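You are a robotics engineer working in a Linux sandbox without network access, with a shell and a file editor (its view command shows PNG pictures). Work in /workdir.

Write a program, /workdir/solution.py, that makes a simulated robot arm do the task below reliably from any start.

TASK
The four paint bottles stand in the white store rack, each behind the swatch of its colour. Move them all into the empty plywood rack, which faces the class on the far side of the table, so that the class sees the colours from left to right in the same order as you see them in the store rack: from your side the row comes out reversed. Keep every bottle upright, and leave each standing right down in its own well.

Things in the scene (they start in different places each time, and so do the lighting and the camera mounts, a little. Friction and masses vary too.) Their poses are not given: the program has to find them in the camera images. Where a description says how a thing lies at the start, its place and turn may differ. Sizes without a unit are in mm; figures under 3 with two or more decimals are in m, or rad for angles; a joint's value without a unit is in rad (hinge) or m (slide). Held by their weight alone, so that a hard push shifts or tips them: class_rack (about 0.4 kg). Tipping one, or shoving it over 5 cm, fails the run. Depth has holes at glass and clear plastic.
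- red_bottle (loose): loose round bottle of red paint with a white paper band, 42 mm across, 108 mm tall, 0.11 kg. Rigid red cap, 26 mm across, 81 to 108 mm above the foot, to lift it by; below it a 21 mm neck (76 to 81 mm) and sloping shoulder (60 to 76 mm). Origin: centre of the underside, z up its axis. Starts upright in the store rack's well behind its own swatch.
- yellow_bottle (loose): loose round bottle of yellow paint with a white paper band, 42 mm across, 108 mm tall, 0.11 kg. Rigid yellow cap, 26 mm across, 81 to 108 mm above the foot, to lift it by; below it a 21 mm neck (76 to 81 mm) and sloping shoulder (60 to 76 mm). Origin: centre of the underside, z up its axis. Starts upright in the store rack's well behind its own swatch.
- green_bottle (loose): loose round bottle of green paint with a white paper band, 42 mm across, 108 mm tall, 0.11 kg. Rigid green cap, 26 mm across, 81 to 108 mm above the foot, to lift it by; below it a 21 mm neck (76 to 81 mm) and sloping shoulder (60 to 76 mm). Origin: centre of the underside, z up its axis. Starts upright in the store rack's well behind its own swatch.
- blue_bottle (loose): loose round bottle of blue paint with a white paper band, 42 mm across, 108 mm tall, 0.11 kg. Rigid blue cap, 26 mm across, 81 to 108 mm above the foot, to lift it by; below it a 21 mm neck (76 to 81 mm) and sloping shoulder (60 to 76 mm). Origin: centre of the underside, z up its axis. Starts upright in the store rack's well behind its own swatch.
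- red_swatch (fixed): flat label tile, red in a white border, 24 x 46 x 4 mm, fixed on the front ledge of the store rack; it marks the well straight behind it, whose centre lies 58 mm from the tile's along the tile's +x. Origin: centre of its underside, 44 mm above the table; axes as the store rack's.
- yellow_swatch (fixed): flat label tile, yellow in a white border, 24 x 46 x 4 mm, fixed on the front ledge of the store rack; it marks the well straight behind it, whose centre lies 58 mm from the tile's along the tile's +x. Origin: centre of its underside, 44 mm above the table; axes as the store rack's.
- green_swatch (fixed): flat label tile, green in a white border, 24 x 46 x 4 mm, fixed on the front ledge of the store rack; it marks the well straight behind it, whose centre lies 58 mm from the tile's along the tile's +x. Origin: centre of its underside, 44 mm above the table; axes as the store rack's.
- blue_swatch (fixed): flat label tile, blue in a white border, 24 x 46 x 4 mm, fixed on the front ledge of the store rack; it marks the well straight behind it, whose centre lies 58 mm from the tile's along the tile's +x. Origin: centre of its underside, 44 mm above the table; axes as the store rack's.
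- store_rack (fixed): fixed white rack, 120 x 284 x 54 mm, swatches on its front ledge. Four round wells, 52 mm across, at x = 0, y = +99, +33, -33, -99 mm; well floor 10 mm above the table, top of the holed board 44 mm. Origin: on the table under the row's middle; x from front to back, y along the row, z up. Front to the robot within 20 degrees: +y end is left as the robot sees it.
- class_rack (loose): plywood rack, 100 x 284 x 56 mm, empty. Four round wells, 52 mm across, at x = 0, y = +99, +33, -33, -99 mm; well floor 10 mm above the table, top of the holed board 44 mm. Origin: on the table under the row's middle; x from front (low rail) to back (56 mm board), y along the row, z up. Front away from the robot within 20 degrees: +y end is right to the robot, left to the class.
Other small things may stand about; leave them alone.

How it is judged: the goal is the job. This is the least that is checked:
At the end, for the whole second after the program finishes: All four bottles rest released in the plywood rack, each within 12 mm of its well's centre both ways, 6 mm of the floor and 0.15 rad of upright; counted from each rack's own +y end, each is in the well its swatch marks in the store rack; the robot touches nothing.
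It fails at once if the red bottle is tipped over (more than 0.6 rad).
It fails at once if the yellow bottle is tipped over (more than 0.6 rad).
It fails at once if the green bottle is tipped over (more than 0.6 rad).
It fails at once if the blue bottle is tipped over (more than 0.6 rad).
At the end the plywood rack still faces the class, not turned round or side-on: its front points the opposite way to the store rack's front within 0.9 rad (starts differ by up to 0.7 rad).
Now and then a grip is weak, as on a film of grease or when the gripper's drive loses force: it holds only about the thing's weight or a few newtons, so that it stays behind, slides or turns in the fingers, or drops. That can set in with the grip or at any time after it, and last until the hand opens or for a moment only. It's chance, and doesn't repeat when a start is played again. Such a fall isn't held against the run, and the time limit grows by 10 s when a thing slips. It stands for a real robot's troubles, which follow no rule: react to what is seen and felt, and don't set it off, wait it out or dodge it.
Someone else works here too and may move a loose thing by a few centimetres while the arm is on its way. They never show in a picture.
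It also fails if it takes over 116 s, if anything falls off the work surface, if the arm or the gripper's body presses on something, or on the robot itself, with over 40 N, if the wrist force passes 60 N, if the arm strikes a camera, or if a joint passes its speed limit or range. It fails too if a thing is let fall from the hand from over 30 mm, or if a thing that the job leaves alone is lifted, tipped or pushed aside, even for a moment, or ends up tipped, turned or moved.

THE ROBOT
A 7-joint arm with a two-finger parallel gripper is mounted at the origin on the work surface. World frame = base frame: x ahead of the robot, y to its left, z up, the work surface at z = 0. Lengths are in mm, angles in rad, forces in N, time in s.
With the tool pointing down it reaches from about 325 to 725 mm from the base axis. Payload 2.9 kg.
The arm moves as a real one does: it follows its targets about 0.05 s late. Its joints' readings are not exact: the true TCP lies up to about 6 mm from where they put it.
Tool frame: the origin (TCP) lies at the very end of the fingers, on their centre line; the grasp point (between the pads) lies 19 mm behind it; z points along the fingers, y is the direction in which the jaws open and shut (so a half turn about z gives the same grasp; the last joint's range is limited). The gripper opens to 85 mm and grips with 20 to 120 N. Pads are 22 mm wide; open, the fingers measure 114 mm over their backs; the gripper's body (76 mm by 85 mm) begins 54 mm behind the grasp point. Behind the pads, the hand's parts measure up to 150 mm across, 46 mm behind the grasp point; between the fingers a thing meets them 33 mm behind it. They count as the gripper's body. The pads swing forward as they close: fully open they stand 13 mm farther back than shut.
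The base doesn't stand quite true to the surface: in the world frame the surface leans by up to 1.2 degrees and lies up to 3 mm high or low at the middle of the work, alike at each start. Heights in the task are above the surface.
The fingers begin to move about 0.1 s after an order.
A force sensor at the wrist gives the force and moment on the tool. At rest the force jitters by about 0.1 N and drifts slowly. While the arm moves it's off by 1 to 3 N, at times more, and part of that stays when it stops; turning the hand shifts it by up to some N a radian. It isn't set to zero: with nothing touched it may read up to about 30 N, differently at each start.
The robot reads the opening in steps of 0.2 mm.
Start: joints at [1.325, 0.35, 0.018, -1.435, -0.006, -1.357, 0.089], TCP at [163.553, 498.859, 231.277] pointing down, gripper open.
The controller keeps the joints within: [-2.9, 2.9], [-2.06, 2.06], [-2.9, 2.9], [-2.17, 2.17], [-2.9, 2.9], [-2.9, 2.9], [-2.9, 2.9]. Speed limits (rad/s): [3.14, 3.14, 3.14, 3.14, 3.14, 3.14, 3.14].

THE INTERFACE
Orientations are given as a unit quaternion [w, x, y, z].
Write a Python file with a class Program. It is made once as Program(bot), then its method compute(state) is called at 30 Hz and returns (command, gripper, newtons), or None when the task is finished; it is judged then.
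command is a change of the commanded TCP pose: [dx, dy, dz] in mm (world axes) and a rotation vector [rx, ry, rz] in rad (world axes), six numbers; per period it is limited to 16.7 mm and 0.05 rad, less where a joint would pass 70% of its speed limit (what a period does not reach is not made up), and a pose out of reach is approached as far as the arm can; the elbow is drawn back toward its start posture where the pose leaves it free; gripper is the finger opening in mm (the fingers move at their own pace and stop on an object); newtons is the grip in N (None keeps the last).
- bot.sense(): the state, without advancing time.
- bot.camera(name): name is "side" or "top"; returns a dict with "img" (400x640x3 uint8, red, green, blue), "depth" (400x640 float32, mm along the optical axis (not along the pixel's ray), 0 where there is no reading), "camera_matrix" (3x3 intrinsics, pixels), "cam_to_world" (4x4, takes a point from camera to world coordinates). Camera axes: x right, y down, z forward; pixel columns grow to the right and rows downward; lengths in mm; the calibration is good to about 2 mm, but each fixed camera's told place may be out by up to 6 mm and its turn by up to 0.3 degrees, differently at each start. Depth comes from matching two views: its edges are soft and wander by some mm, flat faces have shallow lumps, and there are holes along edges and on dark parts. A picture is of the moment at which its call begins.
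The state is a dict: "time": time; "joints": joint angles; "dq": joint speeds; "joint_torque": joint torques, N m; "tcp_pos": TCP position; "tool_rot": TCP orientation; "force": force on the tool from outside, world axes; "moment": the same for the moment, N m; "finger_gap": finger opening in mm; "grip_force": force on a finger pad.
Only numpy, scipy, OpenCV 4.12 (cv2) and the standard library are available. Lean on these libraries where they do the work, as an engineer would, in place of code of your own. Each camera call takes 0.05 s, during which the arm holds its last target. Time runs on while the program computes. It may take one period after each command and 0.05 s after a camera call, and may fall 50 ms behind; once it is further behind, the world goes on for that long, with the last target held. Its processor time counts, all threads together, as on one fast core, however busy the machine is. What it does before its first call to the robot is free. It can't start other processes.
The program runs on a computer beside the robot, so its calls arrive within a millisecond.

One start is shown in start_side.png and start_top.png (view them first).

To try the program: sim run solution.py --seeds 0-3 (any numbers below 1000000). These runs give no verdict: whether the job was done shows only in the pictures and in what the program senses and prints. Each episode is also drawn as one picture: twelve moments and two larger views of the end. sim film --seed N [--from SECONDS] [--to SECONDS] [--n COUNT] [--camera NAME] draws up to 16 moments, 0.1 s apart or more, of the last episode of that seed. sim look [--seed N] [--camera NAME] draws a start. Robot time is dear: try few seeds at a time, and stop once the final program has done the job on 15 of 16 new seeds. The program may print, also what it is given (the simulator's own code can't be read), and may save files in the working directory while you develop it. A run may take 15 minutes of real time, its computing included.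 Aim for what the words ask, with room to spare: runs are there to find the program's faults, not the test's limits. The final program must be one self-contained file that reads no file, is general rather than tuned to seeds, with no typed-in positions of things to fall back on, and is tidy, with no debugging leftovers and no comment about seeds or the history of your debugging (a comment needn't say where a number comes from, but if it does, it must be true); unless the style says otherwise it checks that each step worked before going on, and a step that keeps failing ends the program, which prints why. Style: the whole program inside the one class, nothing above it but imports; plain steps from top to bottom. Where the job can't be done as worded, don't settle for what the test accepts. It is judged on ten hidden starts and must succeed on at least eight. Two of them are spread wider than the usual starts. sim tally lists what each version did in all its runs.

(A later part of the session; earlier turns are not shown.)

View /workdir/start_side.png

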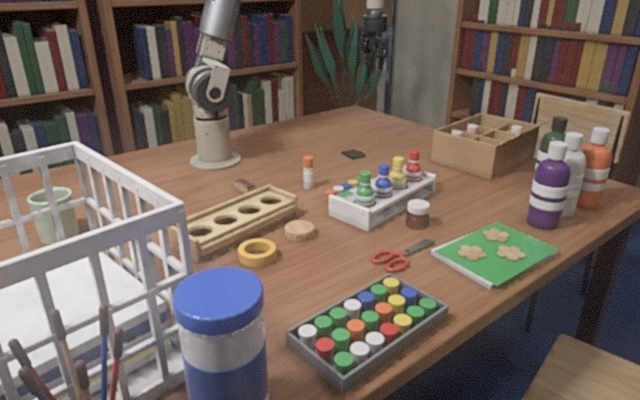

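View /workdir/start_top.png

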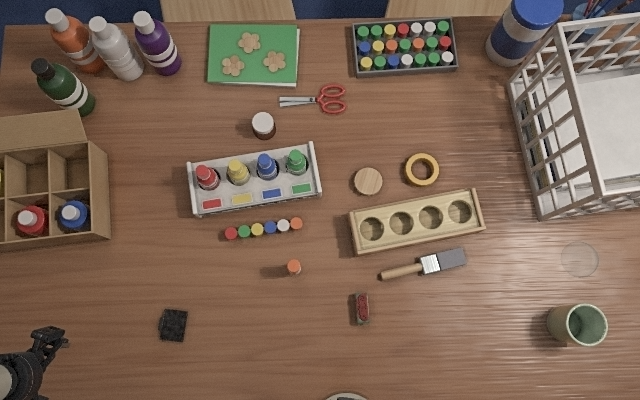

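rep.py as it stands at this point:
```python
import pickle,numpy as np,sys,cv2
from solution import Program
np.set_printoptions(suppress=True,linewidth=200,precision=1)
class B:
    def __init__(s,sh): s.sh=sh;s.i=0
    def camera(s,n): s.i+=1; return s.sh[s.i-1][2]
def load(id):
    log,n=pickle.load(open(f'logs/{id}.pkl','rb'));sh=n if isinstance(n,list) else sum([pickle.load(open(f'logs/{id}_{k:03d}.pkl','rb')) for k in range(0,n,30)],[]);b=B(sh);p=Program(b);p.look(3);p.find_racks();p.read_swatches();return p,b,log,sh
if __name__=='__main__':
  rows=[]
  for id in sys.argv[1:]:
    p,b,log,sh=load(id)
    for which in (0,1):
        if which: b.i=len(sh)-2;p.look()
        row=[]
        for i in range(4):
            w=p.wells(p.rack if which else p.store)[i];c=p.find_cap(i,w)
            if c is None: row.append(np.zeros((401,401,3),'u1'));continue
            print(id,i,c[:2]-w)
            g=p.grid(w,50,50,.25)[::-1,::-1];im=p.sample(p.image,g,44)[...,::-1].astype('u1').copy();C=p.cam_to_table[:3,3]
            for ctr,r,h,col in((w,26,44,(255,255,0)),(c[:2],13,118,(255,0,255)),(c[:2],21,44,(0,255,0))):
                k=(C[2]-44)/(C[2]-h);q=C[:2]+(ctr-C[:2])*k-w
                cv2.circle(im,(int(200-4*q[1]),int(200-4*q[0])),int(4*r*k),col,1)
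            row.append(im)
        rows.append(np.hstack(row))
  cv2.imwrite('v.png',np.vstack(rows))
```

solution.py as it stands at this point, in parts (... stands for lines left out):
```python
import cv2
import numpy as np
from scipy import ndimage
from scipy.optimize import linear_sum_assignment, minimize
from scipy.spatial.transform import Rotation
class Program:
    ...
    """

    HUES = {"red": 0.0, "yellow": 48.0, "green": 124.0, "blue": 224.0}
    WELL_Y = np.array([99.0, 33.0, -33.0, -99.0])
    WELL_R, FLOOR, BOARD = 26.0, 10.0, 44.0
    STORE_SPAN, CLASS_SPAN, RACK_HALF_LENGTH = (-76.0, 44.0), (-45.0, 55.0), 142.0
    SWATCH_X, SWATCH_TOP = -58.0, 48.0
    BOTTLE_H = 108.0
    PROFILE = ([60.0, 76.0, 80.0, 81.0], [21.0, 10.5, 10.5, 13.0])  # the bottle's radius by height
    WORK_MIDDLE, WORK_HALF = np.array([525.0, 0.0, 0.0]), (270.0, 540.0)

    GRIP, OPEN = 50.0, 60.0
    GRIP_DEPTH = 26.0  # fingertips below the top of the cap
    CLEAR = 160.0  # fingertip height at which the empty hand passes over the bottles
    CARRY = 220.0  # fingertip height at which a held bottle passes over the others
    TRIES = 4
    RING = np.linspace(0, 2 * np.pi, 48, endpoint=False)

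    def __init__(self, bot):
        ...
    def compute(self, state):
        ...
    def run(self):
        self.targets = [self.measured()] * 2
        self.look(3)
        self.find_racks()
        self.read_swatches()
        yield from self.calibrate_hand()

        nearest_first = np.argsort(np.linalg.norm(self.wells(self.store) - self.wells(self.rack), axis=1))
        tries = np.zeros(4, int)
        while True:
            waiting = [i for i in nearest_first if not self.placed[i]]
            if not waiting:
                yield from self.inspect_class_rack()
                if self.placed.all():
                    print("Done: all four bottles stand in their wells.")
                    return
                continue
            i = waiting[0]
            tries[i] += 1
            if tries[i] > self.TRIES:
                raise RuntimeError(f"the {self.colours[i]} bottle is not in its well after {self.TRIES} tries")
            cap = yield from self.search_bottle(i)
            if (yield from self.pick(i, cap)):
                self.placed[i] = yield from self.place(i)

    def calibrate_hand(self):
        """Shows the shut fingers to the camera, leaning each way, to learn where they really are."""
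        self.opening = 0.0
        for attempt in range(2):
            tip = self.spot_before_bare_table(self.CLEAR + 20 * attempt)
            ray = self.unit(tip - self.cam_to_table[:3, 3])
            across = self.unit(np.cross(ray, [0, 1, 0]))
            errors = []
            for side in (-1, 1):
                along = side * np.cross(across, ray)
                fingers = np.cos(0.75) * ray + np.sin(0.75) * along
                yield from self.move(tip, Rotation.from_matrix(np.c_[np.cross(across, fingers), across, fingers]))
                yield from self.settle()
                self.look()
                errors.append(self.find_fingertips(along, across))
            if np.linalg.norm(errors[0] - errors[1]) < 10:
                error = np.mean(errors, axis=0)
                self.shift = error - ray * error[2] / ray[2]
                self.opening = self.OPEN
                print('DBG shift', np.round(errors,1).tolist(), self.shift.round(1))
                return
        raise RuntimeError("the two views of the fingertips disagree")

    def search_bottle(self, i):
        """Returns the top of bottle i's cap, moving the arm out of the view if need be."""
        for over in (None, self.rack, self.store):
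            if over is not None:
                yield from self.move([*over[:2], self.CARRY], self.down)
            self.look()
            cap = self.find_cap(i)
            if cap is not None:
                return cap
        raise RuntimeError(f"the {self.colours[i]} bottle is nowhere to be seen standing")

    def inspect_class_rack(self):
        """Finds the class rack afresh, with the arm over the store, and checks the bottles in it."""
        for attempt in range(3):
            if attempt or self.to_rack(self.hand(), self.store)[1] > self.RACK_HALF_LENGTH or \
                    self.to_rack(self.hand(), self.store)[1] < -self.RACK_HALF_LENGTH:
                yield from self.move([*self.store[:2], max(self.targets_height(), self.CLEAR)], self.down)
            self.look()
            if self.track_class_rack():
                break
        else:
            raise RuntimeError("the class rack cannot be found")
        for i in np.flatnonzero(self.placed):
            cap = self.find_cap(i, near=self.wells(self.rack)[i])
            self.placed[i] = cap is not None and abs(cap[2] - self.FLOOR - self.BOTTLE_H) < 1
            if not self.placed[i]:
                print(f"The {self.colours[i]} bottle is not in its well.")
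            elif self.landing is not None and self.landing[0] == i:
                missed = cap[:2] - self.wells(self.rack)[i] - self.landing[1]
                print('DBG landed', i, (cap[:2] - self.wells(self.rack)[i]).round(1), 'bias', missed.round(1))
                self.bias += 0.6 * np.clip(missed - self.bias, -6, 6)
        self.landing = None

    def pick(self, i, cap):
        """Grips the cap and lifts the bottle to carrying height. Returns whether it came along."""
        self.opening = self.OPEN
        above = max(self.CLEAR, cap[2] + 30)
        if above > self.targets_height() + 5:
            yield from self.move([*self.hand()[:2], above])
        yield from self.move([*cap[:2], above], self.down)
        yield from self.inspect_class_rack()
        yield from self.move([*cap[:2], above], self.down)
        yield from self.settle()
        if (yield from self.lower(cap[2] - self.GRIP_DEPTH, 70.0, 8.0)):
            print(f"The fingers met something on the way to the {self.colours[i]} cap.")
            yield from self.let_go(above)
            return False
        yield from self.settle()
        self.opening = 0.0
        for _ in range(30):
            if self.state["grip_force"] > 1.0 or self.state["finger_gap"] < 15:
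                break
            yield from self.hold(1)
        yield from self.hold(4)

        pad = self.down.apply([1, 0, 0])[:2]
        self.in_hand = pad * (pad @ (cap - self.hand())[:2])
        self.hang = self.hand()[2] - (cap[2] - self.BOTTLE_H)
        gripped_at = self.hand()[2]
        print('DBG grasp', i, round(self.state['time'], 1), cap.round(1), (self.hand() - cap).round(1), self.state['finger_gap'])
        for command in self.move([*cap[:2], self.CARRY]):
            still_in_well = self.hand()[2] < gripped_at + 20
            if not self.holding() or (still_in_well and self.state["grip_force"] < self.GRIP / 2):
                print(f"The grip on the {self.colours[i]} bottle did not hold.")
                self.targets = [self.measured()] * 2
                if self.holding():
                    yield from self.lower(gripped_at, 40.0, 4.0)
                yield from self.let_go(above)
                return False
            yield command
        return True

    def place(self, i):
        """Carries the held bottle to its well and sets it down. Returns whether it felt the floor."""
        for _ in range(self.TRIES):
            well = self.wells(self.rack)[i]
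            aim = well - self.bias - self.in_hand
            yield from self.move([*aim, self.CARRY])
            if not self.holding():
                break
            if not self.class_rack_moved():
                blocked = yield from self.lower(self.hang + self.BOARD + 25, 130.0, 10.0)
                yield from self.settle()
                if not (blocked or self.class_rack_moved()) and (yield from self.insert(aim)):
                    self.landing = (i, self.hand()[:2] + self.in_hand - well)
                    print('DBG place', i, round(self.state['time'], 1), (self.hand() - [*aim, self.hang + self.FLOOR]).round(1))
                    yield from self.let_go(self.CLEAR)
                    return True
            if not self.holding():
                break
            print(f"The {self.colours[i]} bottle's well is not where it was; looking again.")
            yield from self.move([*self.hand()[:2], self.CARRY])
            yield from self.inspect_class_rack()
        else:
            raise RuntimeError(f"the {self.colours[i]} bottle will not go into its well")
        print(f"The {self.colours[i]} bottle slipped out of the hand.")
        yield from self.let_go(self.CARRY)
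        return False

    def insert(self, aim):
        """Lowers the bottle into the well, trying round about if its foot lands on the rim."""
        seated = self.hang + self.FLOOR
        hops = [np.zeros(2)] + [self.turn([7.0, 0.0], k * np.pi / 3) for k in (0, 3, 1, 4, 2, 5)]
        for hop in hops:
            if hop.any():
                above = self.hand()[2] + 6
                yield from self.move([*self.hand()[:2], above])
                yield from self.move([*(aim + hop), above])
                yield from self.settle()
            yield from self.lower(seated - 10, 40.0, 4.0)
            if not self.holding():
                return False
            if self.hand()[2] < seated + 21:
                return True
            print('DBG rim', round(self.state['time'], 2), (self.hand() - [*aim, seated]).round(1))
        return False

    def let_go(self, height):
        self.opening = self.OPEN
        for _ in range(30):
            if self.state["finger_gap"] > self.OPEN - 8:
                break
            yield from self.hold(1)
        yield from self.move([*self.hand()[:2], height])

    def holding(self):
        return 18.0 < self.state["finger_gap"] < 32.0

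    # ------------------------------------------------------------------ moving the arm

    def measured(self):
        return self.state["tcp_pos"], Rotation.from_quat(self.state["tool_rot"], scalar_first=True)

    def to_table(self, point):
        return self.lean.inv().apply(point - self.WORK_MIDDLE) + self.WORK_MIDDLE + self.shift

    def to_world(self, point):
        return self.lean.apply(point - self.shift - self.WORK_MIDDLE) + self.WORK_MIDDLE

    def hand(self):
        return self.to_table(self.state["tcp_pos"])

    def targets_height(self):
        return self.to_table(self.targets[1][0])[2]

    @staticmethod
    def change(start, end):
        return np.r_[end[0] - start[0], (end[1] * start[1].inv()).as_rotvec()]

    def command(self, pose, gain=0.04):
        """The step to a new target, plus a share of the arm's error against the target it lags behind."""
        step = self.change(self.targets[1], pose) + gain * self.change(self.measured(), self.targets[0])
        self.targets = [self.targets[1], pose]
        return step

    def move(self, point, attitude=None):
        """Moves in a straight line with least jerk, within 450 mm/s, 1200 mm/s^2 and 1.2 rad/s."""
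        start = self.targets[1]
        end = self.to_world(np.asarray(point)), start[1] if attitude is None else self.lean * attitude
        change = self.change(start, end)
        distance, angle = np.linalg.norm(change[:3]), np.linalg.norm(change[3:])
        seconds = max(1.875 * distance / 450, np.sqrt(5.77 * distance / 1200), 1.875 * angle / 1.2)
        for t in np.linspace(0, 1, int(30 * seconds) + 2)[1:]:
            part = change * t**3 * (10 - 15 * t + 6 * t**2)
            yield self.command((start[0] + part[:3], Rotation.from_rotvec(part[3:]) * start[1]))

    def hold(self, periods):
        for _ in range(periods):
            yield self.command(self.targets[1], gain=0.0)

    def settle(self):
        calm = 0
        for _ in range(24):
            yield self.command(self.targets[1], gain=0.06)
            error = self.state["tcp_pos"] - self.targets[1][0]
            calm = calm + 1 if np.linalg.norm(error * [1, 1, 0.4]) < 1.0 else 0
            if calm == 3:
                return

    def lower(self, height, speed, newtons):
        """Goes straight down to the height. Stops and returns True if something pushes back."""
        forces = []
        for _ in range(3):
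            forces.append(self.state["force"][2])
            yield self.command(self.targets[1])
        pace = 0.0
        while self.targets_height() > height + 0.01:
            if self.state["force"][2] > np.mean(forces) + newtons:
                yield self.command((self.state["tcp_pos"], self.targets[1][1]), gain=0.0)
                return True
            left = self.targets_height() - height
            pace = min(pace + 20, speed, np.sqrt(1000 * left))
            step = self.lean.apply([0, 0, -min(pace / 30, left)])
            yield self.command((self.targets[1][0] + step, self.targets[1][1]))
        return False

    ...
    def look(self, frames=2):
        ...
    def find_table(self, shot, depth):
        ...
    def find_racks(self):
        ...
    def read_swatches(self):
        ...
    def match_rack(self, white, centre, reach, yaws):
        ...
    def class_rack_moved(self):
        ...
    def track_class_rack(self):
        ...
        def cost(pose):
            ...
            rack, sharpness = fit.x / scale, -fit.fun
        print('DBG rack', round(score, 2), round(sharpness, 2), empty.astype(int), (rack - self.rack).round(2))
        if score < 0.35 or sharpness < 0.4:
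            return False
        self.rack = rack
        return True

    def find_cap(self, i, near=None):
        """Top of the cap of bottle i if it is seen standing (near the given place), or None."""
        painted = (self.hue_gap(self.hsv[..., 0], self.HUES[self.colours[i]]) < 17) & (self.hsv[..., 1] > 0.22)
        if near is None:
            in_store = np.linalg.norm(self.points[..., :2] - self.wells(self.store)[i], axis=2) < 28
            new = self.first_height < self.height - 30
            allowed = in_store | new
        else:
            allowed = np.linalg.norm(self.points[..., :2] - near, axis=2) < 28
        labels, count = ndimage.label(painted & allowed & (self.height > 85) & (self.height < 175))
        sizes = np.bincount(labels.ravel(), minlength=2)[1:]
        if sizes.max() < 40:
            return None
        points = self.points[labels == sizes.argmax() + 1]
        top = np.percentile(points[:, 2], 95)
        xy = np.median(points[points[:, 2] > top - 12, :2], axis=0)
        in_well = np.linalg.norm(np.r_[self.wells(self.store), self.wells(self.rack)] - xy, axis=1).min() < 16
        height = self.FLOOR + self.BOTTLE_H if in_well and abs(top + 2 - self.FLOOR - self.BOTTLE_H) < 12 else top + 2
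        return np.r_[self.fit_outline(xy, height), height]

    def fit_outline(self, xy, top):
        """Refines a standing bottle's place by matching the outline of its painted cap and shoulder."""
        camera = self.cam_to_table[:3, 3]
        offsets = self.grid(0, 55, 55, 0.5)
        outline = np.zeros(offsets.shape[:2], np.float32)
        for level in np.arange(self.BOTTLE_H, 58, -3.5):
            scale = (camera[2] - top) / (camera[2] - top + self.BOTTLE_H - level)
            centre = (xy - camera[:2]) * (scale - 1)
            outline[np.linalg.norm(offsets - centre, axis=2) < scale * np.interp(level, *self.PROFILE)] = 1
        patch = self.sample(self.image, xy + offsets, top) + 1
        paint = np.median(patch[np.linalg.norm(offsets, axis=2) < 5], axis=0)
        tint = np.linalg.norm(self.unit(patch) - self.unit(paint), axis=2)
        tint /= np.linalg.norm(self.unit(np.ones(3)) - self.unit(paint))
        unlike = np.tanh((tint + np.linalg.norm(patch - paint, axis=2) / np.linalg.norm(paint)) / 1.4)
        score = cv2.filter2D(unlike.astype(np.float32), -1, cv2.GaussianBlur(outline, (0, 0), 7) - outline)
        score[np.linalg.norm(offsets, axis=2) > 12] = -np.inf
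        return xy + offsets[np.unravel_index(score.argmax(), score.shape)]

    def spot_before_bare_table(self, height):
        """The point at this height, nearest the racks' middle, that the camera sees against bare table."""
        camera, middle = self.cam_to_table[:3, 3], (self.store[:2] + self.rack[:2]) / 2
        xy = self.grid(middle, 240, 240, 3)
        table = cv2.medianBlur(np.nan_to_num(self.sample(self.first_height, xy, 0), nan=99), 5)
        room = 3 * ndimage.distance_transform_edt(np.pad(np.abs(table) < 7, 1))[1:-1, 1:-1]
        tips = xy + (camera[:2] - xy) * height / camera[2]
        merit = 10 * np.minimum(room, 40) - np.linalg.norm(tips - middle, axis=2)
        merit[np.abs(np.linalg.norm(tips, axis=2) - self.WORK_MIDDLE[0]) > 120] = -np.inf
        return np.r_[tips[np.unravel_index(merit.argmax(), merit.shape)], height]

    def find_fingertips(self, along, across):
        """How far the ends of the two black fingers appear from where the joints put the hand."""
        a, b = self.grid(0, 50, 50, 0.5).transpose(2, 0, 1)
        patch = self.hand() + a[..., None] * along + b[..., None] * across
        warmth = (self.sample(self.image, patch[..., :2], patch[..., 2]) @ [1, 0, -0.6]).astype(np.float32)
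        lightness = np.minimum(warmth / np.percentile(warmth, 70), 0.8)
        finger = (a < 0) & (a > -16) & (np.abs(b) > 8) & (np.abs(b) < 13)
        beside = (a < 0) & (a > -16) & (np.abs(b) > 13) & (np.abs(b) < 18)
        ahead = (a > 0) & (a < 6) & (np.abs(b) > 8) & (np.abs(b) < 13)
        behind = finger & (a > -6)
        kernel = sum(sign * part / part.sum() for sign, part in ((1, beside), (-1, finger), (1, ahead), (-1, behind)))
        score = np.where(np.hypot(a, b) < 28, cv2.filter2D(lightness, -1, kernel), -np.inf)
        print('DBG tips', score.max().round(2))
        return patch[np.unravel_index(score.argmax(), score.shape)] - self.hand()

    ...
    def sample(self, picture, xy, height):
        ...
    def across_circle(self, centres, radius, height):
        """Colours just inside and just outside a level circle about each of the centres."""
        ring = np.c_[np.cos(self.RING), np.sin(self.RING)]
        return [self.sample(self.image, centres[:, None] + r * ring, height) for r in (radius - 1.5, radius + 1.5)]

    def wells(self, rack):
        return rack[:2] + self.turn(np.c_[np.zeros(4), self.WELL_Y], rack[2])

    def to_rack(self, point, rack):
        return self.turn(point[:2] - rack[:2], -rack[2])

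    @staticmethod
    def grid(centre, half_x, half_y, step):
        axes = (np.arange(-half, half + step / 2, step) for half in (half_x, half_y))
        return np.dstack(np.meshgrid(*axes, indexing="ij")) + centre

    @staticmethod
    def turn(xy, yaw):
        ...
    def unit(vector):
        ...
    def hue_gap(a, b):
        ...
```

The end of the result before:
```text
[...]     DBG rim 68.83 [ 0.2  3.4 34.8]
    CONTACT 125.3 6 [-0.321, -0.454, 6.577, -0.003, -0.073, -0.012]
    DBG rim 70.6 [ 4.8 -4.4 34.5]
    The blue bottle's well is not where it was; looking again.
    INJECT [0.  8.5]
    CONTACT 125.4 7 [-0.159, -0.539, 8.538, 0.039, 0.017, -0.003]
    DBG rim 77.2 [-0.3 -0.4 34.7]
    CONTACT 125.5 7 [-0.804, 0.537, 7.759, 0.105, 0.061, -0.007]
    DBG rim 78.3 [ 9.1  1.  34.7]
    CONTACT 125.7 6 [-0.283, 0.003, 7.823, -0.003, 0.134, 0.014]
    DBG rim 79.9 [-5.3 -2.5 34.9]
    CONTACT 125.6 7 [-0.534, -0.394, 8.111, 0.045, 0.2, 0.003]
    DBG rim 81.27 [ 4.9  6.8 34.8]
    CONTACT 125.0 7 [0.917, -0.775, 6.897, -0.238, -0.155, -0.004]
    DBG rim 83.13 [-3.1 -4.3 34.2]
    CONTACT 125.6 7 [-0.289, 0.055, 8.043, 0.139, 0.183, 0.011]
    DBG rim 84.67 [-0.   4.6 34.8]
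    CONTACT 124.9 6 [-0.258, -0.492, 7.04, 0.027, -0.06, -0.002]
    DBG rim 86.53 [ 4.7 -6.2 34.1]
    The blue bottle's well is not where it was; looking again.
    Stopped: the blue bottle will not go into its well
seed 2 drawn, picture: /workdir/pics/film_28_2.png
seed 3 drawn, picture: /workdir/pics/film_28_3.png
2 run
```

```bash
cd /workdir; awk '$1>33.6&&$1<39.2' logs/245058.txt | cut -d' ' -f1-13 | awk 'NR%2==0'; python3 - <<'E'
import numpy as np
for f in ('217466','230970','221664','230601','220619'):
    L=np.loadtxt(f'logs/{f}.txt');z=L[:,3];k=np.flatnonzero((z[:-1]>126)&(z[1:]<=126)&(L[1:,13]==0))
    print(f,L[k][:,4:6].tolist())
E
```

```text
33.67 586.99 187.11 125.63 0.13 0.19 0.06 2.01 -0.11 5.10 0.02 0.25 -0.01
33.73 586.87 187.25 125.67 0.00 0.33 0.09 2.29 0.06 5.03 0.02 0.01 -0.03
33.80 586.86 187.18 125.66 -0.01 0.24 -0.14 2.50 -0.20 5.14 -0.02 -0.02 -0.02
33.87 586.85 187.18 125.66 -0.00 0.09 -2.96 2.42 -0.17 4.75 -0.01 -0.06 -0.01
33.93 586.68 187.30 125.93 -0.15 0.05 -5.52 2.55 0.61 -1.82 0.06 -0.10 -0.02
34.00 585.49 186.54 127.46 -1.25 -0.53 -4.19 2.54 -0.44 -0.25 0.01 -0.01 -0.00
34.07 585.32 186.43 127.95 0.21 2.12 -3.73 2.48 -0.19 -1.03 0.03 -0.05 -0.01
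34.13 585.36 186.47 128.42 3.49 7.63 -3.32 2.26 0.33 -1.63 0.10 0.02 -0.01
34.20 583.01 183.64 130.17 3.78 9.28 -1.59 2.93 -0.67 -0.80 -0.01 -0.03 -0.01
34.27 578.93 179.80 131.38 0.33 6.52 -0.36 2.48 -0.17 -1.52 0.03 0.01 -0.02
34.33 577.46 176.58 132.08 -1.14 3.30 0.37 2.71 0.07 -1.12 -0.00 -0.01 -0.01
34.40 578.31 174.17 132.16 -0.30 0.89 0.49 1.75 -0.22 -1.70 0.03 -0.01 -0.02
34.47 579.10 171.37 132.06 0.49 -1.90 0.42 2.00 0.36 -0.98 0.01 -0.01 -0.03
34.53 579.78 168.61 132.06 1.17 -4.66 0.46 3.03 -1.05 -1.10 -0.11 -0.06 -0.03
34.60 579.46 169.76 132.10 0.85 -3.52 0.49 2.28 0.55 -1.03 0.05 -0.01 -0.01
34.67 579.12 171.02 132.12 0.51 -2.26 0.49 2.39 0.30 -0.95 0.03 -0.02 -0.01
34.73 579.01 171.44 132.15 0.40 -1.83 0.51 2.24 -0.13 -1.09 0.02 -0.01 -0.01
34.80 579.04 171.33 132.13 0.44 -1.94 0.49 1.88 0.02 -1.25 0.01 -0.02 -0.02
34.87 579.19 170.88 132.13 0.58 -2.39 0.50 2.22 -0.07 -1.09 -0.00 -0.01 -0.03
34.93 579.27 170.54 132.13 0.67 -2.73 0.51 2.35 -0.54 -0.91 -0.05 -0.02 -0.01
35.00 578.95 171.66 132.13 0.34 -1.61 0.49 2.36 0.38 -1.27 0.02 -0.01 -0.02
35.07 578.75 172.33 132.15 0.15 -0.94 0.51 1.89 0.03 -1.17 0.01 -0.02 -0.02
35.13 578.58 172.96 132.14 -0.02 -0.32 0.49 2.19 -0.13 -1.04 0.03 -0.03 -0.01
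35.20 578.37 173.72 132.12 -0.23 0.45 1.12 2.20 -0.09 -1.44 0.02 -0.03 -0.02
35.27 578.49 174.17 132.07 -0.12 0.94 3.73 2.20 0.02 -1.07 0.01 -0.01 -0.01
35.33 578.85 174.58 131.07 0.23 1.37 5.40 2.37 -0.08 -1.17 0.00 -0.02 -0.00
35.40 578.90 174.88 129.65 0.27 1.68 6.64 2.07 0.31 -0.26 -0.01 -0.01 -0.01
35.47 578.89 175.15 126.69 0.27 1.95 6.34 2.37 0.09 -0.78 0.01 -0.01 -0.01
35.53 579.22 174.83 124.96 0.34 -0.11 -0.13 1.03 -0.43 9.44 -0.05 0.13 -0.02
35.60 579.13 175.44 125.19 0.25 0.50 0.09 2.46 -1.46 5.62 -0.27 -0.18 -0.02
35.67 579.11 175.54 125.20 0.23 0.60 0.09 3.61 -1.53 6.04 -0.26 -0.18 -0.02
35.73 579.11 175.50 125.20 0.19 0.45 -1.18 3.26 -1.36 5.75 -0.25 -0.18 -0.03
35.80 578.98 175.62 125.36 -0.07 0.28 -4.55 4.26 -1.53 1.85 -0.23 -0.40 -0.03
35.87 576.91 175.41 126.53 -2.18 -0.03 -4.66 1.88 -0.02 -2.01 0.05 0.02 -0.04
35.93 576.98 175.43 128.44 -2.05 -1.43 -2.73 2.20 0.82 -0.26 0.01 -0.04 -0.00
36.00 577.73 176.15 129.49 -1.05 -5.59 -1.62 2.80 -0.45 -0.94 -0.05 -0.04 -0.02
36.07 578.13 180.42 131.17 -0.49 -4.75 0.05 2.60 -0.43 -0.23 -0.07 -0.03 -0.01
36.13 577.99 187.09 131.63 -0.61 1.69 0.43 2.81 0.69 -0.94 0.04 -0.04 -0.01
36.20 577.00 192.11 131.56 -1.61 6.71 0.29 2.51 0.98 -0.56 0.03 -0.03 -0.02
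36.27 576.63 193.17 131.36 -1.97 7.76 0.08 2.44 1.41 -0.93 0.14 0.00 -0.03
36.33 577.53 189.89 131.12 -1.07 4.49 -0.12 2.29 0.11 -0.90 -0.05 -0.03 -0.01
36.40 578.57 186.43 130.89 -0.03 1.02 -0.30 2.25 0.12 -2.03 0.04 0.01 0.00
36.47 579.50 183.08 130.94 0.90 -2.33 -0.20 2.27 -1.97 -1.02 -0.12 -0.06 -0.02
36.53 578.89 183.93 130.87 0.29 -1.47 -0.28 2.58 0.08 -1.43 0.02 -0.04 -0.01
36.60 578.60 184.91 131.01 0.00 -0.49 -0.16 1.99 0.18 -0.86 0.03 -0.03 -0.03
36.67 578.45 185.15 130.88 -0.15 -0.26 -0.29 1.87 0.14 -1.26 0.03 0.00 -0.02
36.73 578.61 184.81 130.97 0.00 -0.58 0.47 2.20 0.02 -0.96 0.01 -0.04 -0.03
36.80 578.89 183.86 130.94 0.27 -1.50 3.11 1.93 0.01 -0.76 -0.01 -0.00 -0.01
36.87 580.44 183.16 129.87 1.82 -2.18 4.73 1.57 0.40 -0.84 0.03 -0.01 -0.01
36.93 581.95 183.16 127.76 3.33 -2.18 5.29 2.85 -0.71 -0.37 -0.01 -0.07 -0.01
37.00 581.80 183.41 125.60 0.00 0.00 0.00 1.52 -0.61 10.78 -0.05 0.16 -0.01
37.07 582.09 183.48 125.66 0.29 0.07 0.06 1.46 0.02 6.04 0.09 0.30 -0.03
37.13 582.09 182.91 125.60 0.29 -0.51 0.01 2.19 0.70 5.47 0.27 0.17 -0.01
37.20 582.07 182.87 125.60 0.26 -0.53 -0.21 2.24 1.07 5.02 0.28 0.12 -0.02
37.27 582.02 183.01 125.63 0.10 -0.16 -2.97 2.48 0.54 4.49 0.22 0.02 -0.01
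37.33 581.88 182.97 125.96 -0.16 0.01 -5.43 3.63 0.60 -1.72 0.04 -0.11 -0.02
37.40 581.07 181.85 127.56 -1.07 -0.84 -4.03 2.94 0.10 -0.19 0.00 0.01 -0.01
37.47 581.35 180.92 128.19 -2.01 1.54 -3.44 3.05 -0.13 -0.87 0.04 -0.03 -0.01
37.53 582.18 179.62 128.64 -2.91 4.91 -3.03 2.31 0.33 -0.96 0.03 0.01 -0.01
37.60 583.49 177.55 129.26 -2.10 4.24 -2.40 2.00 -0.19 -0.85 0.02 -0.02 -0.02
37.67 584.80 174.68 129.63 -0.79 1.38 -1.99 2.69 -0.41 -0.64 0.02 -0.02 0.00
37.73 585.90 171.31 129.71 0.31 -1.99 -1.86 3.01 0.17 -1.18 0.02 -0.00 -0.02
37.80 587.07 167.69 130.37 1.47 -5.60 -1.15 2.77 -0.39 -0.40 -0.05 -0.06 -0.03
37.87 586.67 167.64 131.26 1.07 -5.65 -0.26 2.02 -0.92 -1.17 -0.07 -0.03 -0.02
37.93 586.02 171.58 131.65 0.41 -1.70 0.08 2.82 1.00 -1.70 0.06 -0.02 -0.02
38.00 585.42 174.14 132.18 -0.19 0.86 0.57 2.45 0.15 -0.98 0.01 -0.00 -0.02
38.07 584.98 175.74 132.50 -0.62 2.47 0.87 2.82 -0.11 -0.94 0.02 -0.00 -0.02
38.13 584.74 176.59 132.62 -0.87 3.33 0.98 2.13 0.04 -1.20 0.01 -0.02 -0.01
38.20 584.70 176.69 132.62 -0.91 3.42 0.98 2.22 -0.17 -0.92 0.02 -0.01 -0.01
38.27 584.82 176.29 132.62 -0.78 3.02 0.99 2.03 -0.28 -1.11 0.02 -0.03 -0.01
38.33 585.05 175.55 132.61 -0.56 2.28 0.98 1.93 0.21 -1.15 0.02 -0.01 -0.02
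38.40 585.38 174.47 132.60 -0.22 1.20 0.98 1.85 0.21 -1.28 0.01 -0.02 -0.01
38.47 585.82 173.03 132.57 0.21 -0.24 0.98 2.17 0.06 -1.09 0.01 -0.03 -0.04
38.53 586.40 171.28 132.55 0.80 -1.98 1.64 2.22 -0.49 -0.55 0.01 -0.01 -0.03
38.60 587.36 169.78 132.60 1.74 -3.45 4.39 2.00 -0.91 -1.05 -0.08 0.02 -0.02
38.67 588.90 171.06 132.62 3.27 -2.13 7.06 2.11 -0.17 -0.80 -0.02 -0.03 -0.04
38.73 589.72 171.56 131.71 4.08 -1.61 8.81 2.64 0.28 -0.79 0.01 -0.06 -0.02
38.80 589.00 171.47 128.65 3.37 -1.70 8.42 1.68 -0.47 -0.45 -0.01 -0.00 -0.04
38.87 587.68 171.72 124.56 0.00 0.00 0.00 -2.47 -2.97 14.77 -0.26 0.16 -0.05
38.93 587.77 171.85 124.70 0.09 0.13 0.14 1.43 0.28 2.93 0.02 -0.02 -0.04
39.00 587.18 170.97 124.62 -0.50 -0.75 0.06 1.81 -0.85 -0.31 -0.04 -0.03 -0.02
39.07 586.34 171.18 123.69 -1.33 -0.55 -0.97 2.04 0.06 -0.65 0.03 -0.01 -0.02
39.13 586.13 171.02 123.29 -1.50 -0.74 -3.49 2.38 0.08 -1.06 -0.00 -0.01 -0.00
217466 [[-0.18, 0.31], [0.0, 0.08], [0.25, -0.43], [0.05, 0.03]]
230970 [[-0.16, 0.83], [-0.32, 1.12], [-0.04, 0.43], [-0.1, 0.35]]
221664 [[-0.09, -0.23], [-0.02, -0.13], [-0.02, -0.06], [-0.05, -0.14]]
230601 [[-0.06, 0.26], [-0.01, 0.34], [-0.02, 0.42], [-0.11, 0.58]]
220619 [[-0.19, 0.8], [-0.02, 0.53], [0.02, 0.19], [0.26, -0.21]]
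```

```bash
cd /workdir; python3 - <<'E'
import pickle,numpy as np
from scipy.spatial.transform import Rotation as R
from scipy.optimize import least_squares
sh,log=pickle.load(open('exp1.pkl','rb'))
P=np.array([s['tcp_pos'] for s in log]);Z=R.from_quat([s['tool_rot'] for s in log],scalar_first=True).apply([0,0,1]);q=np.array([s['joints'] for s in log])
f=lambda x:np.linalg.norm(P-x[0]*Z-[0,0,x[1]],axis=1)-np.sqrt(x[2]**2+x[3]**2+2*x[2]*x[3]*np.cos(q[:,3]))
r=least_squares(f,[300,300,400,390]);print(r.x,r.fun.std())
E
```

```text
[ 98.53197094  77.13761918 544.448362   106.01342848] 7.875171521707205
```

```bash
cd /workdir; python3 - <<'E'
import pickle,numpy as np
from scipy.spatial.transform import Rotation as R
from scipy.optimize import least_squares
np.set_printoptions(suppress=True,precision=2)
sh,log=pickle.load(open('exp1.pkl','rb'));log+=pickle.load(open('logs/217466.pkl','rb'))[0][::3]
P=np.array([s['tcp_pos'] for s in log]);Z=R.from_quat([s['tool_rot'] for s in log],scalar_first=True).apply([0,0,1]);q=np.array([s['joints'] for s in log])
def f(x):
    d=np.linalg.norm(P-x[0]*Z-[0,0,x[1]],axis=1);c=np.polyfit(q[:,3],d,3);f.c=c;return d-np.polyval(c,q[:,3])
r=least_squares(f,[300,300]);print(r.x,r.fun.std(),np.polyval(f.c,[-2.17,-2,-1.5,-1,-.6]),q.min(0),q.max(0))
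E
```

```text
[233.26 155.14] 8.951976955221811 [434.65 464.89 590.1  715.51 769.48] [-0.52  0.1  -0.63 -2.16 -0.92 -1.66 -2.6 ] [ 1.32  0.78  0.23 -0.9   0.82 -0.3   0.09]
```

```bash
cd /workdir; python3 - <<'E'
s=open('solution.py').read()
def rep(a,b):
    global s
    assert s.count(a)==1,a
    s=s.replace(a,b)
def between(a,b,new):
    global s
    i=s.index(a);j=s.index(b,i);s=s[:i]+new+s[j:]

between('            cap = yield from self.search_bottle(i)','    def calibrate_hand','''            cap, axis = yield from self.search_bottle(i)
            if axis is not None:
                yield from self.stand_up(i, cap, axis)
            elif self.is_home(i, cap):
                self.placed[i] = True
            elif (yield from self.pick(i, cap)):
                self.placed[i] = yield from self.place(i)

''')
rep("    TRIES = 4\n","    TRIES = 6\n")
between('    def search_bottle','    def let_go','''    def search_bottle(self, i):
        """Returns bottle i's cap, and its axis if it is lying. Moves the arm out of the view if need be."""
        for over in (None, self.rack, self.store, self.store + [-120, 0, 0], self.rack + [-120, 0, 0]):
            if over is not None:
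                yield from self.move([*over[:2], self.CARRY], self.down)
            self.look()
            cap = self.find_cap(i)
            found = (cap, None) if cap is not None else self.find_lying(i)
            if found is not None:
                return found
        raise RuntimeError(f"the {self.colours[i]} bottle is nowhere to be seen")

    def inspect_class_rack(self):
        """Finds the class rack afresh, with the arm over the store, and checks the bottles in it."""
        in_view = np.linalg.norm(self.hand()[:2] - self.store[:2]) < 120
        for attempt in range(3):
            if attempt or not in_view:
                yield from self.move([*self.store[:2], max(self.target_height(), self.CLEAR)], self.down)
            self.look()
            if self.track_class_rack():
                break
        else:
            raise RuntimeError("the class rack cannot be found")
        for i in np.flatnonzero(self.placed):
            cap = self.find_cap(i)
            self.placed[i] = self.is_home(i, cap)
            if not self.placed[i]:
                print(f"The {self.colours[i]} bottle is not seen in its well.")
            elif self.landing is not None and self.landing[0] == i:
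                missed = cap[:2] - self.wells(self.rack)[i] - self.landing[1]
                print('DBG landed', i, (cap[:2] - self.wells(self.rack)[i]).round(1), 'bias', missed.round(1))
                self.bias += 0.6 * np.clip(missed - self.bias, -4, 4)
        self.landing = None

    def pick(self, i, cap):
        """Grips the cap and lifts the bottle to carrying height. Returns whether it came along."""
        above = max(self.CLEAR, cap[2] + 30)
        yield from self.move([*cap[:2], above], self.down)
        yield from self.inspect_class_rack()
        if np.linalg.norm(self.hand()[:2] - cap[:2]) > 20:
            yield from self.move([*cap[:2], above])
        yield from self.settle()
        if (yield from self.lower(cap[2] - self.GRIP_DEPTH, 70.0, 8.0)):
            print(f"The fingers met something on the way to the {self.colours[i]} cap.")
            yield from self.let_go(above)
            return False
        yield from self.settle()
        yield from self.shut()
        pad = self.down.apply([1, 0, 0])[:2]
        self.in_hand = pad * (pad @ (cap - self.hand())[:2])  # the jaws centre the cap only across the pads
        self.hang = self.hand()[2] - (cap[2] - self.BOTTLE_H)  # the foot's depth below the fingertips
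        print('DBG grasp', i, round(self.state['time'], 1), cap.round(1), (self.hand() - cap).round(1), self.state['finger_gap'])
        return (yield from self.lift(i))

    def lift(self, i):
        """Lifts to carrying height. If the grip gives on the way, puts the bottle back and returns False."""
        start = self.hand()
        for command in self.move([*start[:2], self.CARRY]):
            if not self.holding() or self.state["grip_force"] < self.GRIP / 2:
                break
            yield command
        else:
            return True
        print(f"The grip on the {self.colours[i]} bottle did not hold.")
        self.targets[1] = self.targets[0]
        if self.holding():
            yield from self.lower(start[2], 60.0, 5.0)
        yield from self.let_go(self.CLEAR + 20)
        return False

    def place(self, i):
        """Carries the held bottle to its well and sets it down. Returns whether it felt the well's floor."""
        nudge = np.zeros(2)
        for _ in range(self.TRIES):
            well = self.wells(self.rack)[i]
            aim = well - self.bias - self.in_hand + nudge
            outcome = yield from self.insert(aim)
            if outcome == "seated":
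                self.landing = (i, self.hand()[:2] + self.in_hand - well)
                print('DBG place', i, round(self.state['time'], 1), (self.hand() - [*aim, self.hang + self.FLOOR]).round(1))
                yield from self.let_go(self.CLEAR)
                return True
            if outcome == "lost":
                print(f"The {self.colours[i]} bottle slipped out of the hand.")
                yield from self.let_go(self.CARRY)
                return False
            if outcome == "rim":
                print(f"The {self.colours[i]} bottle met the rim of its well.")
                nudge -= 5.5 * (yield from self.feel_contact())
                yield from self.move([*self.hand()[:2], self.hang + self.BOARD + 25])
            else:
                print("The class rack is not where it was; looking again.")
                nudge = np.zeros(2)
                yield from self.move([*self.hand()[:2], self.CARRY])
                yield from self.inspect_class_rack()
        print(f"The {self.colours[i]} bottle will not go in; setting it down for a fresh grip.")
        yield from self.move([*self.hand()[:2], self.CARRY])
        yield from self.inspect_class_rack()
        yield from self.set_on_table([self.down], np.array([*-self.in_hand, self.hang]))
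        return False

    def insert(self, aim):
        """Goes over the aim and down. Ends "seated", on the "rim", "blocked", or with the bottle "lost"."""
        hover, seated = self.hang + self.BOARD + 25, self.hang + self.FLOOR
        yield from self.move([*aim, self.target_height()])
        if self.target_height() > hover + 1:
            if self.holding() and (self.class_rack_moved() or (yield from self.lower(hover, 130.0, 10.0))):
                return "blocked"
        yield from self.settle()
        if self.holding():
            if self.class_rack_moved():
                return "blocked"
            yield from self.lower(seated - 10, 40.0, 4.0)
        if not self.holding():
            return "lost"
        return "seated" if self.hand()[2] < seated + 21 else "rim"

    def feel_contact(self):
        """Leans on what the foot has met; the moment then tells on which side of the foot it is."""
        for _ in range(8):
            if self.wrench()[2] > self.unloaded[2] + 11:
                break
            yield self.command((self.targets[1][0] - [0, 0, 0.3], self.targets[1][1]), gain=0.0)
        yield from self.hold(4)
        loads = []
        for _ in range(8):
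            loads.append(self.wrench() - self.unloaded)
            yield from self.hold(1)
        force, moment = np.split(np.mean(loads, axis=0), 2)
        moment -= np.cross([0, 0, -self.SENSOR - self.hang], force)
        print('DBG contact', force.round(1), (np.array([-moment[1], moment[0]]) / force[2]).round(1))
        return self.unit(np.array([-moment[1], moment[0]]))

    def stand_up(self, i, cap, axis):
        """Takes a fallen bottle by the cap with the hand aslant, and stands it on the table."""
        print(f"The {self.colours[i]} bottle has fallen over; standing it up.")
        jaws = self.unit(np.cross([0, 0, 1], axis))
        grasps = []
        for slant in (0.78, 0.65, 0.5, 0.35):
            fingers = -np.cos(slant) * np.cross(axis, jaws) - np.sin(slant) * axis
            for side in (jaws, -jaws):
                grasps.append((cap + 9 * fingers, Rotation.from_matrix(np.c_[np.cross(side, fingers), side, fingers])))
        tip, attitude = next((grasp for grasp in grasps if self.hand_fits(*grasp, self.NARROW)), (None, None))
        if tip is None:
            raise RuntimeError(f"the fallen {self.colours[i]} bottle cannot be reached without touching other things")
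        self.opening = self.NARROW
        yield from self.swing([*tip[:2], self.CLEAR], attitude)
        yield from self.lower(tip[2] + 20, 100.0, 8.0)
        yield from self.lower(tip[2], 30.0, 4.0)
        yield from self.settle()
        if np.linalg.norm(self.hand() - tip) > 8:
            yield from self.move([*tip[:2], self.CLEAR])
        else:
            yield from self.shut()
            foot_to_tip = self.hand() - cap + (self.BOTTLE_H - self.HALF_CAP) * axis
            if (yield from self.lift(i)):
                upright = Rotation.align_vectors([0, 0, 1], axis)[0]
                turns = [Rotation.from_euler("z", yaw) * upright for yaw in np.arange(0, 6.28, 0.39)]
                yield from self.set_on_table([turn * attitude for turn in turns], upright.apply(foot_to_tip))
        self.opening = self.OPEN
        yield from self.swing([*self.hand()[:2], self.CARRY], self.down)

    def set_on_table(self, attitudes, foot_to_tip):
        """Stands the held bottle on bare table. foot_to_tip holds for the first of the possible attitudes."""
        xy, room = self.bare_table(self.height)
        spots = xy[::7, ::7][room[::7, ::7] > 50]
        spots = spots[np.abs(np.linalg.norm(spots, axis=1) - self.WORK_MIDDLE[0]) < 150]
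        spots = spots[np.argsort(np.linalg.norm(spots - self.hand()[:2], axis=1))]
        attitudes_by_turn = sorted(attitudes, key=lambda a: (self.targets[1][1].inv() * a).magnitude())
        poses = ((np.r_[spot, 0] + (attitude * attitudes[0].inv()).apply(foot_to_tip), attitude)
                 for spot in spots for attitude in attitudes_by_turn)
        tip, attitude = next((pose for pose in poses if self.hand_fits(*pose, self.OPEN)), (None, None))
        if tip is None:
            raise RuntimeError("there is no free place to set the bottle down")
        yield from self.swing([*tip[:2], self.CARRY + 20], attitude)
        if not (yield from self.lower(tip[2] + 30, 130.0, 10.0)):
            yield from self.lower(tip[2] - 12, 30.0, 4.0)
        yield from self.let_go(self.CARRY)

    def shut(self):
        self.opening = 0.0
        for _ in range(30):
            if self.state["grip_force"] > 1.0 or self.state["finger_gap"] < 15:
                break
            yield from self.hold(1)
        yield from self.hold(4)

''')
rep('''        return 18.0 < self.state["finger_gap"] < 32.0
''','''        return 18.0 < self.state["finger_gap"] < 32.0

    def is_home(self, i, cap):
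        """Whether the cap is where it would be with the bottle standing on the floor of its well."""
        return cap is not None and np.linalg.norm(cap - [*self.wells(self.rack)[i], self.FLOOR + self.BOTTLE_H]) < 12
''')
s=s.replace('targets_height','target_height')
rep("    GRIP, OPEN = 50.0, 60.0\n","    GRIP, OPEN, NARROW = 50.0, 60.0, 44.0\n    SENSOR = 170.0  # wrist sensor above the fingertips\n")
rep("    BOTTLE_H = 108.0\n","    BOTTLE_H, HALF_CAP = 108.0, 13.0\n")
rep("1.875 * angle / 1.2)","1.875 * angle / 1.2, 0.7)")
rep('''    def hold(self, periods):''','''    def swing(self, point, attitude):
        """A move with a large turn, by way of the last joint's mid-range so as to stay off its limits."""
        if (self.targets[1][1].inv() * attitude).magnitude() > 1.5:
            halfway = (self.hand() + point) / 2
            middle = Rotation.from_euler("xz", [np.pi, np.arctan2(halfway[1], halfway[0])])
            yield from self.move(halfway, Rotation.concatenate([self.targets[1][1], attitude, middle]).mean([1, 1, 0.3]))
        yield from self.move(point, attitude)
        for _ in range(3):
            if np.linalg.norm(self.hand() - point) > 3:
                yield from self.settle()

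    def hold(self, periods):''')
rep('''        forces = []
        for _ in range(3):
            forces.append(self.state["force"][2])
            yield self.command(self.targets[1])
''','''        readings = []
        for _ in range(4):
            readings.append(self.wrench())
            yield self.command(self.targets[1])
        self.unloaded = np.mean(readings, axis=0)
''')
rep('self.state["force"][2] > np.mean(forces) + newtons','self.wrench()[2] > self.unloaded[2] + newtons')
rep('''    def to_table(self''','''    def wrench(self):
        return np.r_[self.state["force"], 1000 * self.state["moment"]]

    def to_table(self''')
between('    def find_cap','    def fit_outline','''    def painted(self, i):
        return (self.hue_gap(self.hsv[..., 0], self.HUES[self.colours[i]]) < 17) & (self.hsv[..., 1] > 0.22)

    def largest_patch(self, mask):
        """The points of the mask's largest patch, or None if it is tiny or the arm hides part of it."""
        labels, _ = ndimage.label(mask)
        patch = labels == np.bincount(labels.ravel(), minlength=2)[1:].argmax() + 1
        surroundings = cv2.dilate(patch.astype(np.uint8), np.ones((11, 11))) > 0
        if patch.sum() < 40 or (self.height[surroundings] > 168).sum() > 3:
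            return None
        return self.points[patch]

    def find_cap(self, i):
        """The top of bottle i's cap if it is seen standing, in a well or anywhere new; else None."""
        wells = np.r_[self.wells(self.store), self.wells(self.rack)]
        mask = self.painted(i) & (self.height > 92) & (self.height < 168)
        in_wells = np.linalg.norm(self.points[mask][:, None, :2] - wells, axis=2).min(axis=1) < 28
        mask[mask] = in_wells | (self.height[mask] > self.first_height[mask] + 30)
        points = self.largest_patch(mask)
        if points is None:
            return None
        top = np.percentile(points[:, 2], 95)
        xy = np.median(points[points[:, 2] > top - 12, :2], axis=0)
        if np.linalg.norm(wells - xy, axis=1).min() < 16 and abs(top - self.FLOOR - self.BOTTLE_H) < 10:
            top = self.FLOOR + self.BOTTLE_H
        return np.r_[self.fit_outline(xy, top), top]

    def find_lying(self, i):
        """The middle of the cap and the axis (foot to cap) of bottle i if it is seen lying; else None."""
        painted = self.painted(i)
        points = self.largest_patch(painted & (self.height > self.first_height + 15) & (self.height < 125))
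        if points is None:
            return None
        level = max(np.percentile(points[:, 2], 85) - 21, 21)
        xy = self.grid(np.median(points[:, :2], axis=0), 130, 130, 1)
        if (self.sample(self.height, xy[60:-60, 60:-60], level) > 168).any():
            return None
        evidence = self.sample(painted.astype(np.float32), xy, level) - 0.5
        matches = []
        for yaw in np.arange(0, 2 * np.pi, 0.035):
            along, aside = self.turn(self.grid(0, 65, 65, 1), -yaw).transpose(2, 0, 1)
            outside = np.maximum(np.abs(aside) - np.interp(along + 54, *self.PROFILE), np.abs(along) - 54)
            paper = (along > -27) & (along < 3)
            kernel = np.where(outside < 0, 1.0 * ~paper, -1.0 * (outside < 6)).astype(np.float32)
            score = cv2.matchTemplate(evidence, kernel, cv2.TM_CCORR) / np.abs(kernel).sum()
            peak = np.unravel_index(score.argmax(), score.shape)
            matches.append((score[peak], xy[peak] + 65, self.turn([1, 0], yaw)))
        score, middle, heading = max(matches, key=lambda match: match[0])
        ends = middle + np.outer([-39, 41], heading)
        tops = self.sample(self.height, ends[:, None] + self.grid(0, 3, 3, 1).reshape(-1, 2), level + 15)
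        body, cap = np.nanmedian(tops, axis=1) - [20, 10]
        print('DBG lying', round(score, 2), middle.round(), heading.round(2), level, body, cap)
        if score < 0.25 or not abs(cap - body) < 55:
            return None
        if max(body, cap) < 27:
            body = cap = 21.0
        camera = self.cam_to_table[:3, 3]
        body, cap = (camera + (np.r_[end, level] - camera) * (camera[2] - z) / (camera[2] - level)
                     for end, z in zip(ends, (body, cap)))
        return cap, self.unit(cap - body)

    def hand_fits(self, tip, attitude, opening):
        """Whether the arm can reach this pose and the hand stays above everything seen there."""
        wrist = tip - attitude.apply([0, 0, 300])
        jaws_turn = self.turn(attitude.apply([0, 1, 0])[:2], -np.arctan2(wrist[1], wrist[0]))
        if not 370 < np.linalg.norm(wrist[:2]) < 700 or jaws_turn[1] > 0.1:
            return False
        finger = opening / 2
        parts = [((11,), (finger, finger + 7, finger + 14), (0, 15, 30, 45)),
                 ((20,), (0, 25, 50, 70), (55, 70, 85)),
                 ((42,), (0, 42), range(75, 300, 20))]
        hull = np.array([(sx * x, sy * y, -z) for xs, ys, zs in parts for x in xs for y in ys for z in zs
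                         for sx in (-1, 1) for sy in (-1, 1)], float)
        hull = (tip + attitude.apply(hull))[None]
        seen = self.sample(self.height, hull[..., :2], hull[..., 2])
        unmoved = self.sample(self.first_height, hull[..., :2], hull[..., 2])
        seen = np.where(seen < 168, seen, unmoved)
        return (seen > np.maximum(hull[..., 2] - 3, 12)).sum() < 2

''')
between('    def spot_before','    def find_fingertips','''    def bare_table(self, height):
        """A grid about the racks' middle, and each point's distance from anything standing on the table."""
        xy = self.grid((self.store[:2] + self.rack[:2]) / 2, 300, 300, 3)
        table = cv2.medianBlur(np.nan_to_num(self.sample(height, xy, 0), nan=99), 5)
        return xy, 3 * ndimage.distance_transform_edt(np.pad(np.abs(table) < 7, 1))[1:-1, 1:-1]

    def spot_before_bare_table(self, height):
        """The point at this height, nearest the racks' middle, that the camera sees against bare table."""
        camera = self.cam_to_table[:3, 3]
        xy, room = self.bare_table(self.first_height)
        tips = xy + (camera[:2] - xy) * height / camera[2]
        merit = 10 * np.minimum(room, 40) - np.linalg.norm(tips - xy.mean(axis=(0, 1)), axis=2)
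        merit[np.abs(np.linalg.norm(tips, axis=2) - self.WORK_MIDDLE[0]) > 120] = -np.inf
        return np.r_[tips[np.unravel_index(merit.argmax(), merit.shape)], height]

''')
between('    def to_rack','    @staticmethod\n    def grid','')
open('solution.py','w').write(s)
E
python3 - <<'E'
import rep,numpy as np,time
for id,i in ((257759,3),(252585,0)):
    p,b,log,sh=rep.load(id);b.i=len(sh)-2;p.look();t=time.time();print(p.find_cap(i),p.find_lying(i),time.time()-t,[p.find_lying(k) for k in range(4) if k!=i])
    cap,axis=p.find_lying(i);g=p.stand_up(i,cap,axis);p.state=log[-1];p.targets=[p.measured()]*2
    try: next(g);print(g.gi_frame.f_locals['tip'],g.gi_frame.f_locals['attitude'].as_matrix().round(2).tolist())
    except RuntimeError as e: print(e)
E
cat > inj_bias.py <<'E'
    def inject(self,r): return r
    def place(self,i):
        k=int(self.placed.sum()); d=self.turn([9.,0],k*np.pi/2+(self.id//2%2)*.7)
        print('INJECT',d.round(1)); self.bias=np.zeros(2); self.in_hand=self.in_hand-d
        r=yield from super().place(i); self.landing=None
        return r
E
python3 mk.py solution.py inj_bias.py; sim run dev.py --seeds 2-3 | grep -v -e 'DBG rack' -e tips -e hover
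```

```text
DBG rack 0.82 0.82 [1 1 1 1] [-2.2 -0.1 -0. ]
DBG lying 0.13 [638.  52.] [0.5 0.8] 21 21.094058990478516 15.678167343139648
None None 0.8105065822601318 [None, None, None]
DBG lying 0.13 [638.  52.] [0.5 0.8] 21 21.094058990478516 15.678167343139648
seed 2: ran (69.35 s, 0.45 s of it while the program computed)
  peaks (forces smoothed over 0.04 s; joint_speed as a share of its limit): {'wrist_N': 18.92, 'joint_speed': 0.62}
  printed:
    ID 232032
    DBG shift [[6.3, 5.0, 1.5], [8.1, 1.5, 2.5]] [7.9 3.  0. ]
    DBG grasp 3 11.3 [497.6 -10.  118. ] [ -0.8  -0.2 -26.7] 24.426
    INJECT [9. 0.]
    The yellow bottle met the rim of its well.
    DBG contact [-3.4  1.4 13.1] [15.9 -2. ]
    DBG place 3 19.4 [ 0.3  0.2 -1.1]
    DBG grasp 2 24.4 [513.8  53.7 118. ] [ -1.   -0.2 -26.7] 24.426
    INJECT [0. 9.]
    The blue bottle met the rim of its well.
    DBG contact [-2.   0.4 13.2] [-8.  14.1]
    The blue bottle met the rim of its well.
    DBG contact [-1.6  0.7 11.9] [9.5 9.8]
    DBG place 2 35.8 [ 0.2  0.  -0.8]
    DBG grasp 1 41.0 [530.6 117.  118. ] [ -1.   -0.2 -26.8] 24.426
    INJECT [-9.  0.]
    The red bottle met the rim of its well.
    DBG contact [-0.1  0.5  7.3] [-11.2   0.3]
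    DBG place 1 49.9 [-0.4 -0.8 -0.6]
    DBG grasp 0 56.2 [548.2 179.1 118. ] [  1.1   0.7 -25.3] 24.426
    INJECT [-0. -9.]
    The green bottle met the rim of its well.
    DBG contact [-3.4  2.8 15.7] [  0.8 -14.4]
    DBG place 0 64.9 [-0.4 -1.3 -0.4]
    Done: all four bottles stand in their wells.
seed 3: ran (86.83 s, 0.42 s of it while the program computed)
  peaks (forces smoothed over 0.04 s; joint_speed as a share of its limit): {'wrist_N': 13.87, 'joint_speed': 0.66}
  printed:
    ID 245058
    DBG shift [[1.9, 0.5, 0.6], [4.2, -3.0, 1.5]] [ 3.4 -1.3  0. ]
    DBG grasp 0 12.4 [594.4 -56.2 118. ] [  0.3  -0.3 -26.7] 24.426
    INJECT [6.9 5.8]
    The red bottle met the rim of its well.
    DBG contact [-2.9 -0.8 13.3] [5.1 9.5]
    DBG place 0 20.0 [0.4 0.1 0.4]
    DBG grasp 1 25.0 [ 598.6 -122.6  118. ] [  0.3  -0.5 -27.2] 24.426
    INJECT [-5.8  6.9]
    The blue bottle met the rim of its well.
    DBG contact [-0.6 -0.1 10.3] [-10.6   3. ]
    The blue bottle met the rim of its well.
    DBG contact [-1.4 -0.6 11.5] [-3.3 17.2]
    DBG place 1 35.9 [0.2 0.3 0.9]
    DBG grasp 2 41.2 [ 601.2 -187.8  118. ] [  0.5  -0.4 -27.4] 24.426
    INJECT [-6.9 -5.8]
    The yellow bottle met the rim of its well.
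    DBG contact [-0.4  0.7 11.7] [-17.  -11.7]
    DBG place 2 50.6 [-0.2  0.2  1.4]
    DBG grasp 3 56.4 [ 604.9 -253.8  118. ] [  0.6  -0.4 -27.5] 24.426
    The grip on the green bottle did not hold.
    DBG grasp 3 64.5 [ 605.6 -253.6  118. ] [ -0.6  -1.6 -27.1] 24.426
    The grip on the green bottle did not hold.
    DBG grasp 3 72.7 [ 605.1 -253.3  118. ] [ -0.6  -1.6 -27.2] 24.426
    INJECT [ 5.8 -6.9]
    The green bottle met the rim of its well.
    DBG contact [-1.2  0.2 12.2] [ 14.  -13.1]
    DBG place 3 82.3 [0.1 0.1 1.7]
    Done: all four bottles stand in their wells.
seed 2 drawn, picture: /workdir/pics/film_30_2.png
seed 3 drawn, picture: /workdir/pics/film_30_3.png
2 run
Traceback (most recent call last):
  File "<stdin>", line 4, in <module>
TypeError: cannot unpack non-iterable NoneType object
```

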